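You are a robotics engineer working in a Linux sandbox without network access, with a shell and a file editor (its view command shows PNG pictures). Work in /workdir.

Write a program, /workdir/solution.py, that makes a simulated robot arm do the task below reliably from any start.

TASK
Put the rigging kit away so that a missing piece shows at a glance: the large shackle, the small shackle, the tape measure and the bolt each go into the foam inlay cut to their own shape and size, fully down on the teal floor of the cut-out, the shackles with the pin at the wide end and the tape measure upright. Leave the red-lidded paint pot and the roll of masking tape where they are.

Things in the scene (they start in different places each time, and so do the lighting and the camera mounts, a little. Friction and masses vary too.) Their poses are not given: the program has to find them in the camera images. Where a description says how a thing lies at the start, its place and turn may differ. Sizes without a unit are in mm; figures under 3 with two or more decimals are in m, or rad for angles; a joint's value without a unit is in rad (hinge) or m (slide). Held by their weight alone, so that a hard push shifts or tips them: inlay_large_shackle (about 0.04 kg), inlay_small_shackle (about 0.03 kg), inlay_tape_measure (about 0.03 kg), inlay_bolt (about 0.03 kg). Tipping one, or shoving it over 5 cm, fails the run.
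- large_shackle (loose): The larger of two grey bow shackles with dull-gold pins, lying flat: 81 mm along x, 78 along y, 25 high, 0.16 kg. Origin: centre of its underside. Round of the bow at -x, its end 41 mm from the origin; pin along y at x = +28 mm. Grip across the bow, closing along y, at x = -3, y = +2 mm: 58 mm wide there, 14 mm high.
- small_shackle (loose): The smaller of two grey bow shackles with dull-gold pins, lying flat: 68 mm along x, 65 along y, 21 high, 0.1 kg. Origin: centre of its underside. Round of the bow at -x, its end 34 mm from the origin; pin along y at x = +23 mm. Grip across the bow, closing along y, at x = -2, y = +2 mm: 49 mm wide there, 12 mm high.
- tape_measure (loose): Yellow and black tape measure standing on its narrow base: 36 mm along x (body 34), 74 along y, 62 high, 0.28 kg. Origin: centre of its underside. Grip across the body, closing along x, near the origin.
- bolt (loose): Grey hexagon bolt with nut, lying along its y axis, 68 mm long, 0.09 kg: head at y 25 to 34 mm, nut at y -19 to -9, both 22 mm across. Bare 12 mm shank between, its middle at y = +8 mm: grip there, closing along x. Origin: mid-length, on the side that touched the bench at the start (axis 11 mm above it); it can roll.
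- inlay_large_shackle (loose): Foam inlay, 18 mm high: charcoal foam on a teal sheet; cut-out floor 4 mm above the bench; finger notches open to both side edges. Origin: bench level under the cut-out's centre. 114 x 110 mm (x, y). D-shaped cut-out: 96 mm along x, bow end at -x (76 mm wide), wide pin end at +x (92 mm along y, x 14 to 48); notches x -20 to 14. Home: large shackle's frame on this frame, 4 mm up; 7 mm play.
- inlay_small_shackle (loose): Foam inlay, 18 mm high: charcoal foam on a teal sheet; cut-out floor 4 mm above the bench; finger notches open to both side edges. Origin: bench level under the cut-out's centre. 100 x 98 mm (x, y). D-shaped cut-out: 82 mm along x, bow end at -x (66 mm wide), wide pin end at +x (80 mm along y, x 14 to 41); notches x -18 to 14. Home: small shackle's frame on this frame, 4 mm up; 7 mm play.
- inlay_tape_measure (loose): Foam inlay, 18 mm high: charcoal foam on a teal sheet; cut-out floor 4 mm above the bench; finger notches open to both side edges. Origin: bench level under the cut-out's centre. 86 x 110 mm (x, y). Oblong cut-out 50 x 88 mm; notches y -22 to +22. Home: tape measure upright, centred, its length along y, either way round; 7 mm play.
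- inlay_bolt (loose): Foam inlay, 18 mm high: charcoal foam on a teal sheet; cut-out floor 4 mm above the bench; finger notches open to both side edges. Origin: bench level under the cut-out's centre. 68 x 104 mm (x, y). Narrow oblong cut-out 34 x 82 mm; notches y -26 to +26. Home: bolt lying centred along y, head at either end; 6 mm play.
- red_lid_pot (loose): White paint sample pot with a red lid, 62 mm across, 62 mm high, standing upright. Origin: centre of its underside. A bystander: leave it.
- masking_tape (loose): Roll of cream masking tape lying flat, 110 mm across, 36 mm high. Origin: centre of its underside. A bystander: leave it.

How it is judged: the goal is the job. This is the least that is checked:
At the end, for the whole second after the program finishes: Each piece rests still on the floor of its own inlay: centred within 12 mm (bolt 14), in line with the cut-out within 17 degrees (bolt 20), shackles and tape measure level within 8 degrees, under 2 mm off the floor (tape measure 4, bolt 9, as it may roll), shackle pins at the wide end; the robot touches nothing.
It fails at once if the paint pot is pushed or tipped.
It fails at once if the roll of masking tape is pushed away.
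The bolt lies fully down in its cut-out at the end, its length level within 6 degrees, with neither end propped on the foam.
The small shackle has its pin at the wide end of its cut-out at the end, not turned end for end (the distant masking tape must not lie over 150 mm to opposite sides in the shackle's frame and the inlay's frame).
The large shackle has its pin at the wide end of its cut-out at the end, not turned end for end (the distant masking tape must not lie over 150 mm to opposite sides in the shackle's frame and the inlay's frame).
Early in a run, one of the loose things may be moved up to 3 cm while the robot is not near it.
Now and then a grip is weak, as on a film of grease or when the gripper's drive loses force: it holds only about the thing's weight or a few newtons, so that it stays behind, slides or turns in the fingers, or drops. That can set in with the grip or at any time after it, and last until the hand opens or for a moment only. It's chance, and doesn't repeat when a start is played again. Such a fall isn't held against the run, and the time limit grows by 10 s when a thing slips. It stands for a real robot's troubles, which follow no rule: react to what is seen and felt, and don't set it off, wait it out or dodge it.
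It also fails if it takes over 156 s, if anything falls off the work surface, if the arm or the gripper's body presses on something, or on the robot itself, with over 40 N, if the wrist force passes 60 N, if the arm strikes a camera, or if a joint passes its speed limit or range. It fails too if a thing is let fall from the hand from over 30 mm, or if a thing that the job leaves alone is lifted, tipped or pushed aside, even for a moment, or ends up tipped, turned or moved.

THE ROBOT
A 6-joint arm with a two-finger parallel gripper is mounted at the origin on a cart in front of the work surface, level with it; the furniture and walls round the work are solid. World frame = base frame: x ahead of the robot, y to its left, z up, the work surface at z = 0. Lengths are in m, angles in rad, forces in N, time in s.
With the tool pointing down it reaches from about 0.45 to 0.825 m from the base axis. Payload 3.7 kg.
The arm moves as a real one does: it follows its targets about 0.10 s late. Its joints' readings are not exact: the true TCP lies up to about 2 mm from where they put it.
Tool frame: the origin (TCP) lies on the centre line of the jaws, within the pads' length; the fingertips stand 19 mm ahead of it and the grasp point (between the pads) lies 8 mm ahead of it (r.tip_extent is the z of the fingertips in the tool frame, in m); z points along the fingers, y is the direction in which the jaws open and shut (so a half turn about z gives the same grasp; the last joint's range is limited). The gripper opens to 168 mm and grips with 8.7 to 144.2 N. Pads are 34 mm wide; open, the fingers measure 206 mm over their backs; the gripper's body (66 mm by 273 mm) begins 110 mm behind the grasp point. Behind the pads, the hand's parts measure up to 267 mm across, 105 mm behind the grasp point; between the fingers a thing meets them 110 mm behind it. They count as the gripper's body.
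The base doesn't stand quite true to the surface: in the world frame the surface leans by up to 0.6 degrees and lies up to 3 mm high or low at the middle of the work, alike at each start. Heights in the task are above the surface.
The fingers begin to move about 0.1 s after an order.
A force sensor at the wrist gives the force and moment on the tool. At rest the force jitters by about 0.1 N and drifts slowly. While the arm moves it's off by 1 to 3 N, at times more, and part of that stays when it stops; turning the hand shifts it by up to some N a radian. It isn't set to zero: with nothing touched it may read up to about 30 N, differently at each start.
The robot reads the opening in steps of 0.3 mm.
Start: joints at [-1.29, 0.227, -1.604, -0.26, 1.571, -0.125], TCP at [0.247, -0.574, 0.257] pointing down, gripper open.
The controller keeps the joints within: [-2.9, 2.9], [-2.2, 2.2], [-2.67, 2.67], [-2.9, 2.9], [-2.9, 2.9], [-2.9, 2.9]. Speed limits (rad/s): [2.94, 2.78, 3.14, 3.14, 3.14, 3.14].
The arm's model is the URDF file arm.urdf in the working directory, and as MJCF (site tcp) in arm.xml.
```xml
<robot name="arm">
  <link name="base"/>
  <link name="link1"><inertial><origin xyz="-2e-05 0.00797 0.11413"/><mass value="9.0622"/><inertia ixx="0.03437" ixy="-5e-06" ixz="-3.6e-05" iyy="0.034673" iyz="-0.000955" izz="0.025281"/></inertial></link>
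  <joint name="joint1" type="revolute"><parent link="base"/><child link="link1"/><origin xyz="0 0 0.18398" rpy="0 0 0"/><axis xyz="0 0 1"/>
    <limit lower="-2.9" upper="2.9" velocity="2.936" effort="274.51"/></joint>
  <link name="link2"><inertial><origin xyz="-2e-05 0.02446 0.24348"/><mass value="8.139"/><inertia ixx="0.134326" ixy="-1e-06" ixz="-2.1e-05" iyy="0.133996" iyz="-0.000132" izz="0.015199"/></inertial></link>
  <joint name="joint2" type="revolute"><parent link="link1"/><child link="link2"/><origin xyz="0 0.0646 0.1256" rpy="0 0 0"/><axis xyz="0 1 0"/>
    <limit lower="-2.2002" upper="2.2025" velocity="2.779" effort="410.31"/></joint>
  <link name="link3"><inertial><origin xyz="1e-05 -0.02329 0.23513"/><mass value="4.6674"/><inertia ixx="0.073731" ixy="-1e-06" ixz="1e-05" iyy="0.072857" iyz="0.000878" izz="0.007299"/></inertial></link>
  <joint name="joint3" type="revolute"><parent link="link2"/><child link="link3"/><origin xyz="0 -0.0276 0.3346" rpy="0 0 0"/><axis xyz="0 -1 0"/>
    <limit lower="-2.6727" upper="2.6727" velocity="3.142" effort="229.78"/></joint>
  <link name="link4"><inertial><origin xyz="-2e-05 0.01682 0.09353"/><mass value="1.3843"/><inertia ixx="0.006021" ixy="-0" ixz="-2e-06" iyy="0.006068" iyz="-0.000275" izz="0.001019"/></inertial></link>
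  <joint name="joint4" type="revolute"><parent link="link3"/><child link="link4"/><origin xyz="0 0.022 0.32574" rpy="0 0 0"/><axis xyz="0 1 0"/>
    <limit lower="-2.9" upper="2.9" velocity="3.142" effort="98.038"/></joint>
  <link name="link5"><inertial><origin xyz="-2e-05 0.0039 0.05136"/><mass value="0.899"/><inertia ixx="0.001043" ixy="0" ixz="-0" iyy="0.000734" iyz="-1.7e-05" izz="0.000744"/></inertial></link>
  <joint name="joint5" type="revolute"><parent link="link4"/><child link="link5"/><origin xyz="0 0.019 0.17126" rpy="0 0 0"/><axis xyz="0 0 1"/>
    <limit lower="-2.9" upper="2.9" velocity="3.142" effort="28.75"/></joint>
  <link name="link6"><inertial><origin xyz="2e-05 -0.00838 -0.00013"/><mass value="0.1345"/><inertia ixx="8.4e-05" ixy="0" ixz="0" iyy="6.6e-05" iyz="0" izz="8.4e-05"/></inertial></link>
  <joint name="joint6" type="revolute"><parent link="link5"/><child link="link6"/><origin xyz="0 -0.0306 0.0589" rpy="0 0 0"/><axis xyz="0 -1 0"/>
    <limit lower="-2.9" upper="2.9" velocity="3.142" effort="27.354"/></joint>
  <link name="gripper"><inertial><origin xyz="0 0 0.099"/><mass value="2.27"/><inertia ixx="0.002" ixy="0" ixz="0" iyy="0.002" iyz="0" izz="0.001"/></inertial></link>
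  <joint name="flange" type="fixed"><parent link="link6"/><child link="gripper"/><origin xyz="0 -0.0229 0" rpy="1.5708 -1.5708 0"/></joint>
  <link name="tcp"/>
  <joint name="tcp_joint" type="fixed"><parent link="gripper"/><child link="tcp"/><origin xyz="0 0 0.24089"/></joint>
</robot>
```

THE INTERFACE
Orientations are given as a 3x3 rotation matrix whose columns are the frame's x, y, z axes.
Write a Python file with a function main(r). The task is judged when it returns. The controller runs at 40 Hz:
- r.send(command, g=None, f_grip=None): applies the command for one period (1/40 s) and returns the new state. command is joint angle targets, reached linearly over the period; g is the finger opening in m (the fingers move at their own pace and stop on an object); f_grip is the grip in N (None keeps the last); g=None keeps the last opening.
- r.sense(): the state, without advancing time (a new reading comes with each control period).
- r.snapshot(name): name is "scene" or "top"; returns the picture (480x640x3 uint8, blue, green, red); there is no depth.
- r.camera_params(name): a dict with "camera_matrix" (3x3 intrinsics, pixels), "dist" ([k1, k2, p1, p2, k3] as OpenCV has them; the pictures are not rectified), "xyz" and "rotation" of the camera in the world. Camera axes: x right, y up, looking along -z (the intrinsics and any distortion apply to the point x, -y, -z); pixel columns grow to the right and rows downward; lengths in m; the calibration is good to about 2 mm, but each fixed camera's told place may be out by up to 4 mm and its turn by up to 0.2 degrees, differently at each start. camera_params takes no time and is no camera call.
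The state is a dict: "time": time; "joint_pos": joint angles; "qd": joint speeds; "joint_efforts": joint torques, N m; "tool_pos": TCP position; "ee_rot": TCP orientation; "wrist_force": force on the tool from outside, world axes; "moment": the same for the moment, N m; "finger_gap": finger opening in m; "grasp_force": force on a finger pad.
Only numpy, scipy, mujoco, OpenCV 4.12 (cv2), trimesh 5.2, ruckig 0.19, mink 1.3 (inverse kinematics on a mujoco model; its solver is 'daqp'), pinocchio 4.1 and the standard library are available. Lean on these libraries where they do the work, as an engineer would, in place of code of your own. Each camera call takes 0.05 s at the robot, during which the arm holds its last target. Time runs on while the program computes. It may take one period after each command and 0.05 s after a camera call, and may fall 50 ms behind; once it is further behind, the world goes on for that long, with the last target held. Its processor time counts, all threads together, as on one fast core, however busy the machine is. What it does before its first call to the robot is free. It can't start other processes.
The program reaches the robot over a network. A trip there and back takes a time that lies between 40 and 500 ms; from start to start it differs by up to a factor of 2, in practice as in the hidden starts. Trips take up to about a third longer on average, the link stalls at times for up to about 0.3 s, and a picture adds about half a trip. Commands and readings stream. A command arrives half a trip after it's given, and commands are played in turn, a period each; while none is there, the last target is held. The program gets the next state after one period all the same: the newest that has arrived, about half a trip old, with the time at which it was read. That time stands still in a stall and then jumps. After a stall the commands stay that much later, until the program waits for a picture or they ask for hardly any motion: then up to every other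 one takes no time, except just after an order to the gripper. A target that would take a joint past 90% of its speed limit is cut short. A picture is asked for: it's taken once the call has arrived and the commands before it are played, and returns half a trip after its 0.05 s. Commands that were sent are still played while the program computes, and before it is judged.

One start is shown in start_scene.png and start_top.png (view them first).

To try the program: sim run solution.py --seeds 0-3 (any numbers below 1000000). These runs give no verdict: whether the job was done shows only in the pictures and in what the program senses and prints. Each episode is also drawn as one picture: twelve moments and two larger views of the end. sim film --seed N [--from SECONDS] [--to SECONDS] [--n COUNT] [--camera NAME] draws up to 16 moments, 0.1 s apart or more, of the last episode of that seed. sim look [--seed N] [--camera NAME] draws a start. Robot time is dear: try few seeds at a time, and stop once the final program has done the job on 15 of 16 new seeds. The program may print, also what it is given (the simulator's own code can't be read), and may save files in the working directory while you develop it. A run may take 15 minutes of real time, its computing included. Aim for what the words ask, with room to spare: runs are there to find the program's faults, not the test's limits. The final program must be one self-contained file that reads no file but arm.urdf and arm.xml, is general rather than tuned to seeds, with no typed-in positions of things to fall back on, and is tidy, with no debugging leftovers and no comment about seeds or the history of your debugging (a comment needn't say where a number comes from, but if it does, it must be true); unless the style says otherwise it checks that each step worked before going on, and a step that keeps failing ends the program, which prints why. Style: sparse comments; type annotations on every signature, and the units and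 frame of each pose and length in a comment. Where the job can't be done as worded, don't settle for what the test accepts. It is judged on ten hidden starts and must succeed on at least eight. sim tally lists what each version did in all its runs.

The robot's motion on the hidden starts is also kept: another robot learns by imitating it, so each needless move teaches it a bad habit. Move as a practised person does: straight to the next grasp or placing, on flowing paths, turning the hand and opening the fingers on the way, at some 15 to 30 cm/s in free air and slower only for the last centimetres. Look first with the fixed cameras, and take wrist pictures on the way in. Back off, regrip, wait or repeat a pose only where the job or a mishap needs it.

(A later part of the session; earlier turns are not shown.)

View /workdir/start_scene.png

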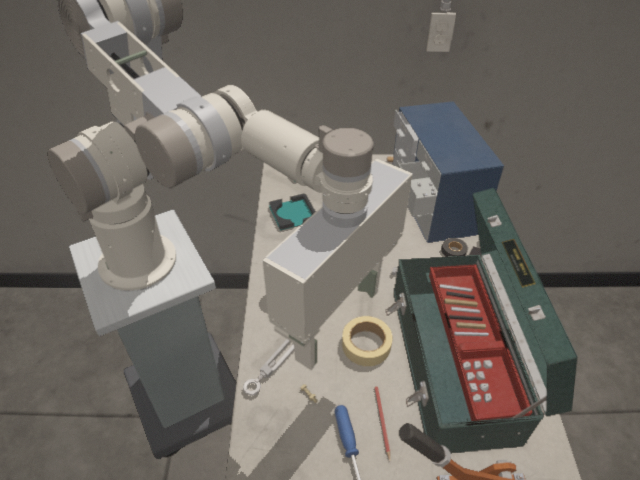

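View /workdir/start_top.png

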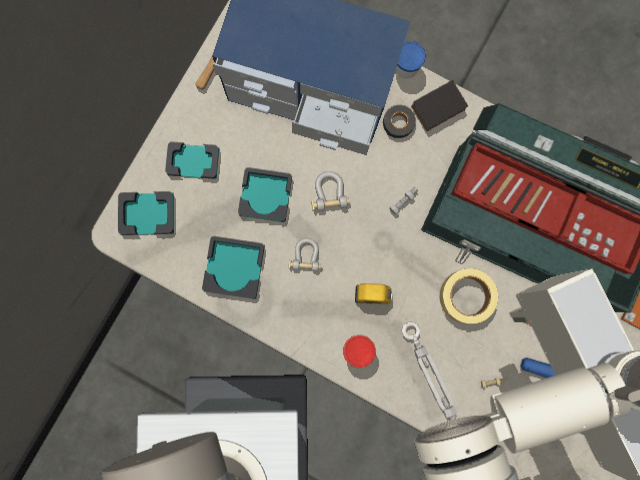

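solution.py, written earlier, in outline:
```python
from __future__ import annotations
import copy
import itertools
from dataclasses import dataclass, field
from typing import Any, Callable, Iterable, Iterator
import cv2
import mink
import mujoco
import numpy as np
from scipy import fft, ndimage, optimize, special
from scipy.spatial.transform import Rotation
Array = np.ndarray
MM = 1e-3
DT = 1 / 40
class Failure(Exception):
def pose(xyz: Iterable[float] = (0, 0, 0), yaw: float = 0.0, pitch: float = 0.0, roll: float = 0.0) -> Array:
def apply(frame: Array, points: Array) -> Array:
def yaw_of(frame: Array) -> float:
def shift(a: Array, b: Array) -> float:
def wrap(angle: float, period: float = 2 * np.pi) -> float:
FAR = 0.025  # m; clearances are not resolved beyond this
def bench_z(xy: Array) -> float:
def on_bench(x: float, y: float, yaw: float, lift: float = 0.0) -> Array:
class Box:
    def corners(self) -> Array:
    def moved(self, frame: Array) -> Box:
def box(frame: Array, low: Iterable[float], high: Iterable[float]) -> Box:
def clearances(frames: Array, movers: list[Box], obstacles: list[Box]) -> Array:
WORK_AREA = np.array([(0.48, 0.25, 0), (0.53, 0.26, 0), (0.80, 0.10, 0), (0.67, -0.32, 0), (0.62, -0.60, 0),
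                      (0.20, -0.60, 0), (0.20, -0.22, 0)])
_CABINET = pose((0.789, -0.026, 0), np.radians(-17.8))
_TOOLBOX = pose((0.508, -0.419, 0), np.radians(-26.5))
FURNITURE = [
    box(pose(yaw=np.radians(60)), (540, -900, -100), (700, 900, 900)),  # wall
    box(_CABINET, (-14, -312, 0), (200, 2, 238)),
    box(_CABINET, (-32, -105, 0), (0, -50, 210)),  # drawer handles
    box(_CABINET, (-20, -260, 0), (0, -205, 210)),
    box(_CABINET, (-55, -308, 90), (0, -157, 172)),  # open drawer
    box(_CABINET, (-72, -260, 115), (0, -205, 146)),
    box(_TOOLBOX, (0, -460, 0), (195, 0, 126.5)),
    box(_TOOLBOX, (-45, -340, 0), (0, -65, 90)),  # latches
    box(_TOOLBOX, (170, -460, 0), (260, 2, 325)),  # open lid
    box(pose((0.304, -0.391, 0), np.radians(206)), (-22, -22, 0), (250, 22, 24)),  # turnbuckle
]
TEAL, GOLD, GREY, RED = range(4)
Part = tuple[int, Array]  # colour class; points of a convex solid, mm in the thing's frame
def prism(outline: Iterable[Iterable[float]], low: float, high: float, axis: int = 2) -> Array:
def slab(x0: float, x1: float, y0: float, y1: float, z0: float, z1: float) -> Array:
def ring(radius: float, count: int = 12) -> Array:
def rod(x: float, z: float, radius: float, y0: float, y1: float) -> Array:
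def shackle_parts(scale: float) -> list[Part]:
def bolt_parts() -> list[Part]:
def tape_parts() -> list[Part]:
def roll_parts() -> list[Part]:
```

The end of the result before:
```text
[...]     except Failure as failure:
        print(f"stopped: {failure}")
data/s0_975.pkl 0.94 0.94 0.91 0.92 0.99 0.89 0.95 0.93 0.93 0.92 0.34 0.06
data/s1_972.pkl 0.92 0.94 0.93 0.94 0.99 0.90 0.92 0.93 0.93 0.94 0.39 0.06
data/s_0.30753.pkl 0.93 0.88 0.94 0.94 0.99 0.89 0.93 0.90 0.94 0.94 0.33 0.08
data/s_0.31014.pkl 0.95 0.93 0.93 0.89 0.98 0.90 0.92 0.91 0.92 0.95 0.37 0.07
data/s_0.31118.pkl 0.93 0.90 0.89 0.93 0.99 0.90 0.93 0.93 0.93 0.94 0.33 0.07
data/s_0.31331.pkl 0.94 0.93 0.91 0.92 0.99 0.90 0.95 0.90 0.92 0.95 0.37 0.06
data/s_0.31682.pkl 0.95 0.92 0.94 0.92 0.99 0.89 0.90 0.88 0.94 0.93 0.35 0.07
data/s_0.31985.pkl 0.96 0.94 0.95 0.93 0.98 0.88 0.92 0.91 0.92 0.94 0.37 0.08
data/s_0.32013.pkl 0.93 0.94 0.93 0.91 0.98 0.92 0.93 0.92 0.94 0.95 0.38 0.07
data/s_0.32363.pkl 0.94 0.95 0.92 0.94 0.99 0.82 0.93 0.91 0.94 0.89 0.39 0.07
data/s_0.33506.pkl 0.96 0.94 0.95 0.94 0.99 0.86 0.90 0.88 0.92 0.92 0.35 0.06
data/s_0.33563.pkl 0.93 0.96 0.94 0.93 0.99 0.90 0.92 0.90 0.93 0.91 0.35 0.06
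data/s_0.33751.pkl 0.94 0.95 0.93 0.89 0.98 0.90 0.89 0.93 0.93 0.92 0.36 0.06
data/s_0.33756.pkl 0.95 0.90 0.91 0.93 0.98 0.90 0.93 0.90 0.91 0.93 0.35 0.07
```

```bash
cd /workdir && md5sum solution.py; sim run solution.py --seeds 100-103 | cut -c1-200
```

```text
2bcea7201ed42f9890aabbe07bea613a  solution.py
seed 100: ran (35.75 s, 1.61 s of it while the program computed)
  peaks (forces smoothed over 0.04 s; joint_speed as a share of its limit): {'wrist_N': 8.47, 'joint_speed': 0.55}
  printed:
    the small shackle slipped out of the fingers
    all four pieces are in their inlays
seed 101: stopped at 3.44 s: the force at the wrist passed 60 N (3.44 s, 0.42 s of it while the program computed)
  peaks (forces smoothed over 0.04 s; joint_speed as a share of its limit): {'wrist_N': 63.51, 'joint_speed': 0.23}
seed 102: ran (33.69 s, 2.01 s of it while the program computed)
  peaks (forces smoothed over 0.04 s; joint_speed as a share of its limit): {'wrist_N': 6.53, 'joint_speed': 0.71}
  printed:
    all four pieces are in their inlays
seed 103: ran (32.15 s, 1.22 s of it while the program computed)
  peaks (forces smoothed over 0.04 s; joint_speed as a share of its limit): {'wrist_N': 6.79, 'joint_speed': 0.75}
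  printed:
    all four pieces are in their inlays
seed 100 drawn, picture: /workdir/pics/film_67_100.png
seed 101 drawn, picture: /workdir/pics/film_67_101.png
seed 102 drawn, picture: /workdir/pics/film_67_102.png
seed 103 drawn, picture: /workdir/pics/film_67_103.png
4 run
```

View /workdir/pics/film_67_101.png

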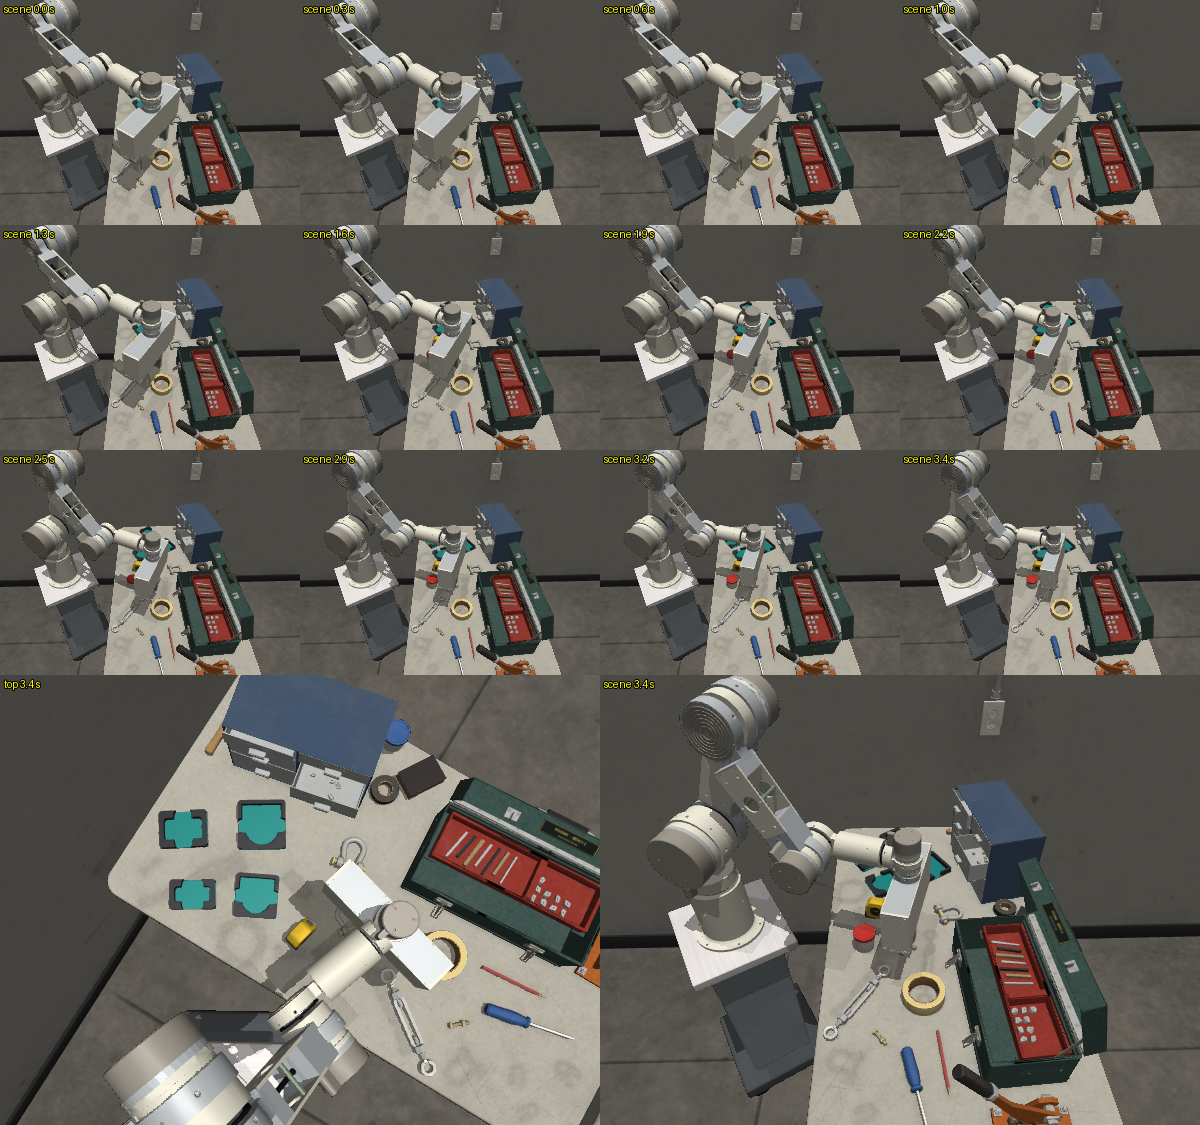

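```bash
cd /workdir && sim film --seed 101 --from 0.4 --to 3.4 --n 12 --camera top; cat > trace_tail.py <<'E'

_s2=Arm.send
def _s3(self,c):
    _s2(self,c); s=self.state
    if 2.0<s['time']<4.5 and len(LOG)%2: print('%.2f'%s['time'],(c[:3]*1e3).round(),(s['tool_pos']*1e3).round(1),'%.1f'%(s['finger_gap']*1e3),(s['wrist_force']-LOG[0][1]['wrist_force']).round(1))
    if s['time']>5: raise Failure('end')
    if len(LOG)%10==0: pickle.dump((LOG,SHOTS,self.robot.camera_params('top')),open('data/run_tr.pkl','wb'))
Arm.send=_s3
E
cat dev.py trace_tail.py > exp_tr.py; sim run exp_tr.py --seeds 101 | cut -c1-200
```

```text
picture: /workdir/pics/part_4_101.png
seed 101: stopped at 3.47 s: the force at the wrist passed 60 N (3.47 s, 0.46 s of it while the program computed)
  peaks (forces smoothed over 0.04 s; joint_speed as a share of its limit): {'wrist_N': 60.46, 'joint_speed': 0.23}
  printed:
    2.3 bolt grip 0 at [ 0.401 -0.344] [-45.   0.   0.]  gyaw 90
    2.36 [ 349. -422.   80.] [ 349.4 -422.4   80.4] 33.9 [-0.4 -0.1 -0. ]
    2.39 [ 350. -421.   80.] [ 349.3 -422.4   80.4] 33.9 [-0.5 -0.2 -0.1]
    2.46 [ 353. -417.   80.] [ 349.3 -422.5   80.4] 33.9 [-0.3 -0.2 -0.1]
    2.50 [ 356. -412.   79.] [ 349.3 -422.5   80.4] 33.9 [-0.5 -0.2 -0.1]
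    2.55 [ 361. -405.   78.] [ 349.3 -422.5   80.5] 33.9 [-0.4 -0.6 -0.1]
    2.61 [ 367. -397.   77.] [ 349.9 -421.9   80.4] 33.9 [-1.1 -2.1  0.3]
    2.65 [ 373. -389.   76.] [ 351.1 -420.    80.1] 33.9 [-1.7 -3.   0.4]
    2.71 [ 379. -380.   74.] [ 354.4 -414.8   79.2] 33.9 [-1.6 -1.7  0.9]
    2.75 [ 385. -371.   72.] [ 358.  -409.4   78.4] 33.9 [-1.1 -1.2  0.3]
    2.81 [ 390. -363.   70.] [ 364.5 -400.    77.1] 33.9 [-0.9 -0.5 -0.3]
    2.86 [ 395. -356.   67.] [ 370.8 -391.    76.1] 33.9 [-0.7 -0.3 -0.1]
    2.91 [ 399. -351.   63.] [ 377.1 -382.2   74.9] 33.9 [-0.2 -0.7  0.3]
    2.96 [ 401. -347.   59.] [ 383.2 -373.8   73.7] 33.9 [-0.3 -0.6  0.4]
    3.01 [ 402. -346.   55.] [ 389.2 -365.9   72.3] 33.9 [0.4 0.3 0.5]
    3.05 [ 402. -346.   51.] [ 393.7 -359.8   70.5] 33.9 [-0.3  0.4  1. ]
    3.11 [ 402. -346.   47.] [ 398.9 -352.7   66.9] 33.9 [1.4 2.1 0.3]
    3.16 [ 402. -346.   43.] [ 401.8 -348.3   62.9] 33.9 [ 1.3  2.  -0.1]
    3.21 [ 402. -346.   39.] [ 403.1 -345.7   58.2] 33.9 [0.  1.  0.7]
    3.26 [ 402. -346.   36.] [ 403.1 -344.9   53.2] 33.9 [-0.4  0.3  0.2]
    3.31 [ 402. -346.   33.] [ 402.6 -344.9   48.4] 33.9 [-0.  -0.5 -0.6]
    3.36 [ 402. -346.   31.] [ 402.1 -345.2   43.9] 33.9 [-0.3 -0.6 -0.4]
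seed 101 drawn, picture: /workdir/pics/film_68_101.png
1 run
```

View /workdir/pics/part_4_101.png

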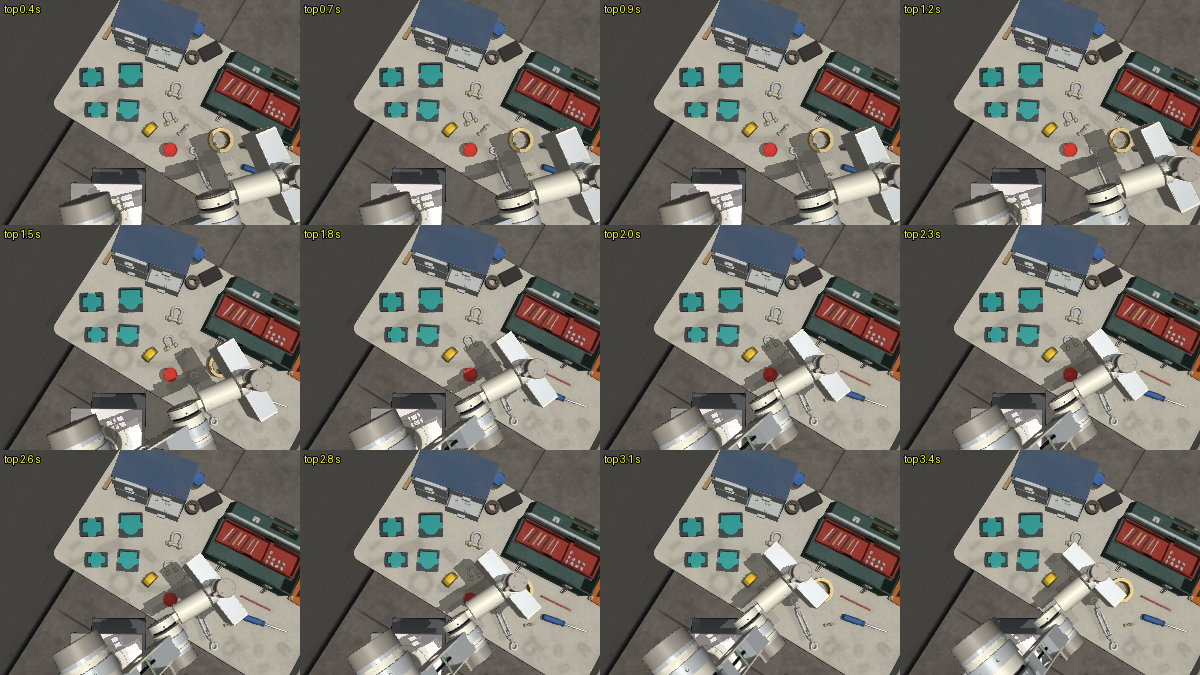

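```bash
cd /workdir && sim film --seed 101 --from 1.3 --to 3.3 --n 16 --camera scene; python - <<'E'
import pickle,cv2,numpy as np
L,S,P=pickle.load(open('data/run_tr.pkl','rb'))
print([round(s['time'],2) for i,s in S])
ims=[cv2.resize(np.clip(S[k][0][220:330,330:440]*g,0,255).astype(np.uint8),None,fx=6,fy=6,interpolation=cv2.INTER_CUBIC) for k,g in ((0,1.2),(1,1.7))]
cv2.imwrite('pics/a.png',np.hstack(ims))
E
```

View /workdir/pics/a.png

```text
picture: /workdir/pics/part_5_101.png
[0.17, 2.23]
```

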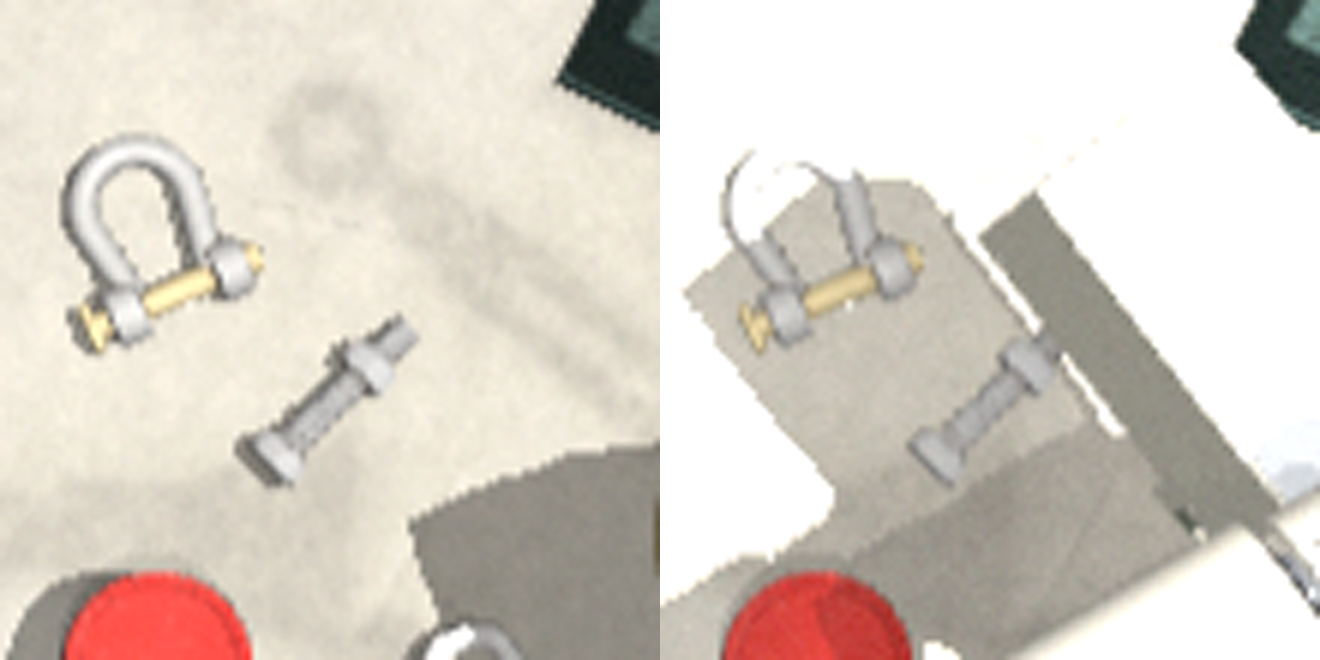

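```bash
cd /workdir && cat t8.py; cat > t13.py <<'E'
import pickle
from solution import *
L,S,P=pickle.load(open('data/run_tr.pkl','rb'))
class RR:
    k=0
    def camera_params(s,n): return P
    def snapshot(s,n): return S[s.k][0]
    def sense(s): return S[s.k][1]
r=RR(); j=Job(r); j.look(); r.k=1; j.look()
b=j.pieces[3]
print([(p.name,p.frame[:2,3].round(4),round(np.degrees(yaw_of(p.frame)))) for p in j.pieces], j.camera.error.round(1))
co=np.array([.402,-.346,.0245,np.radians(-45),0,0])
for t in j.things:
    print(t.name,clearances(tool_frames(co),hand_boxes(.034),[s.moved(t.frame) for s in t.solids]))
print(clearances(tool_frames(co),hand_boxes(.034),FURNITURE))
for c,g,t in j.planner.picks(b,b.frame,j.planner.obstacles(b)): print(round(c,2),b.grips.index(g),hand_coords(t).round(3),clearances(t[None],hand_boxes(g.opening),j.planner.obstacles(b)))
im=cv2.resize(S[0][0],None,fx=6,fy=6,interpolation=cv2.INTER_CUBIC)
for bx in hand_boxes(.034)[:2]:
    p=bx.moved(tool_frames(co)[0]).corners(); p[:,2]=.02
    cv2.polylines(im,[cv2.convexHull(((j.camera.pixels(p)+.5)*6).astype(np.int32))],True,(0,0,255),1)
cv2.imwrite('pics/a.png',im[220*6:330*6,330*6:440*6])
E
python t13.py
```

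View /workdir/pics/a.png

```text
import pickle,sys
from solution import *
class RR:
    def __init__(s,i): s.L,s.S,s.c=pickle.load(open(f'data/run_{i}.pkl','rb')); s.k=0
    def camera_params(s,n): return s.c
    def snapshot(s,n): return s.S[s.k][0]
    def sense(s): return s.S[s.k][1]
if __name__=='__main__':
  ims=[]
  for i in sys.argv[1:]:
    r=RR(i); j=Job(r); K=j.kinematics
    for r.k in range(len(r.S)):
        im,s=r.S[r.k]; q=s['joint_pos']; c=Camera(r.c); T=K.tool(q); j.camera.calibrate(im,T,silhouette(c,K.arm_solids(q)))
        c.calibrate(im,T,silhouette(c,K.arm_solids(q))); P=apply(T,np.array([[0,0,-.24]])); c0=Camera(r.c)
        print(i,'%.1f'%s['time'],T[:3,3].round(2),len(c.edges),'own shift mm',((c.pixels(P)-c0.pixels(P))*1.6).round(1),'joint',((j.camera.pixels(P)-c0.pixels(P))*1.6).round(1),abs(s['qd']).max().round(3))
    print(j.camera.error.round(2))
    ims.append(cv2.resize(im[110:280,120:290],None,fx=5,fy=5,interpolation=2))
  cv2.imwrite('pics/a.png',np.hstack(ims))
[('large shackle', array([ 0.5858, -0.3061]), 165), ('small shackle', array([ 0.4556, -0.277 ]), -155), ('tape measure', array([ 0.3988, -0.1917]), 46), ('bolt', array([ 0.4007, -0.3443]), 45)] [-0.3 -0.3  0.2 -0.   0.1 -0.2]
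large shackle inlay [0.025]
small shackle inlay [0.025]
tape measure inlay [0.025]
bolt inlay [0.025]
masking tape [0.025]
paint pot [0.025]
large shackle [0.025]
small shackle [0.00972851]
tape measure [0.025]
bolt [0.00643405]
[0.025]
0.0 0 [ 0.402 -0.346  0.025  2.363 -0.    -0.   ] [0.00945741]
2.0 0 [ 0.403 -0.345  0.028  2.363  0.     0.087] [0.00833535]
2.0 0 [ 0.401 -0.347  0.028  2.363 -0.    -0.087] [0.00942089]
2.42 1 [ 0.404 -0.341  0.031  0.792  0.628 -0.   ] [0.01523305]
2.51 1 [ 0.398 -0.347  0.029  0.792 -0.419 -0.   ] [0.01523305]
2.8 1 [ 0.4   -0.343  0.028  0.792  0.    -0.07 ] [0.0114361]
2.84 1 [ 0.399 -0.346  0.027  0.792 -0.209 -0.   ] [0.01523305]
3.14 1 [ 0.403 -0.341  0.029  0.792  0.419 -0.   ] [0.01523305]
3.16 1 [ 0.406 -0.337  0.031  0.792 -0.209 -0.07 ] [0.01130536]
3.37 1 [ 0.393 -0.35   0.031  0.792  0.209 -0.07 ] [0.01171251]
3.52 1 [ 0.396 -0.347  0.033  0.792  0.419 -0.07 ] [0.0125413]
3.52 1 [ 0.403 -0.34   0.033  0.792 -0.419 -0.07 ] [0.0113254]
3.88 1 [ 0.4   -0.343  0.034  0.792  0.628 -0.07 ] [0.01373503]
3.88 1 [ 0.399 -0.344  0.034  0.792 -0.628 -0.07 ] [0.011502]
4.0 0 [ 0.404 -0.343  0.031  2.363  0.     0.175] [0.00707284]
4.0 0 [ 0.4   -0.348  0.031  2.363  0.    -0.175] [0.01000433]
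```

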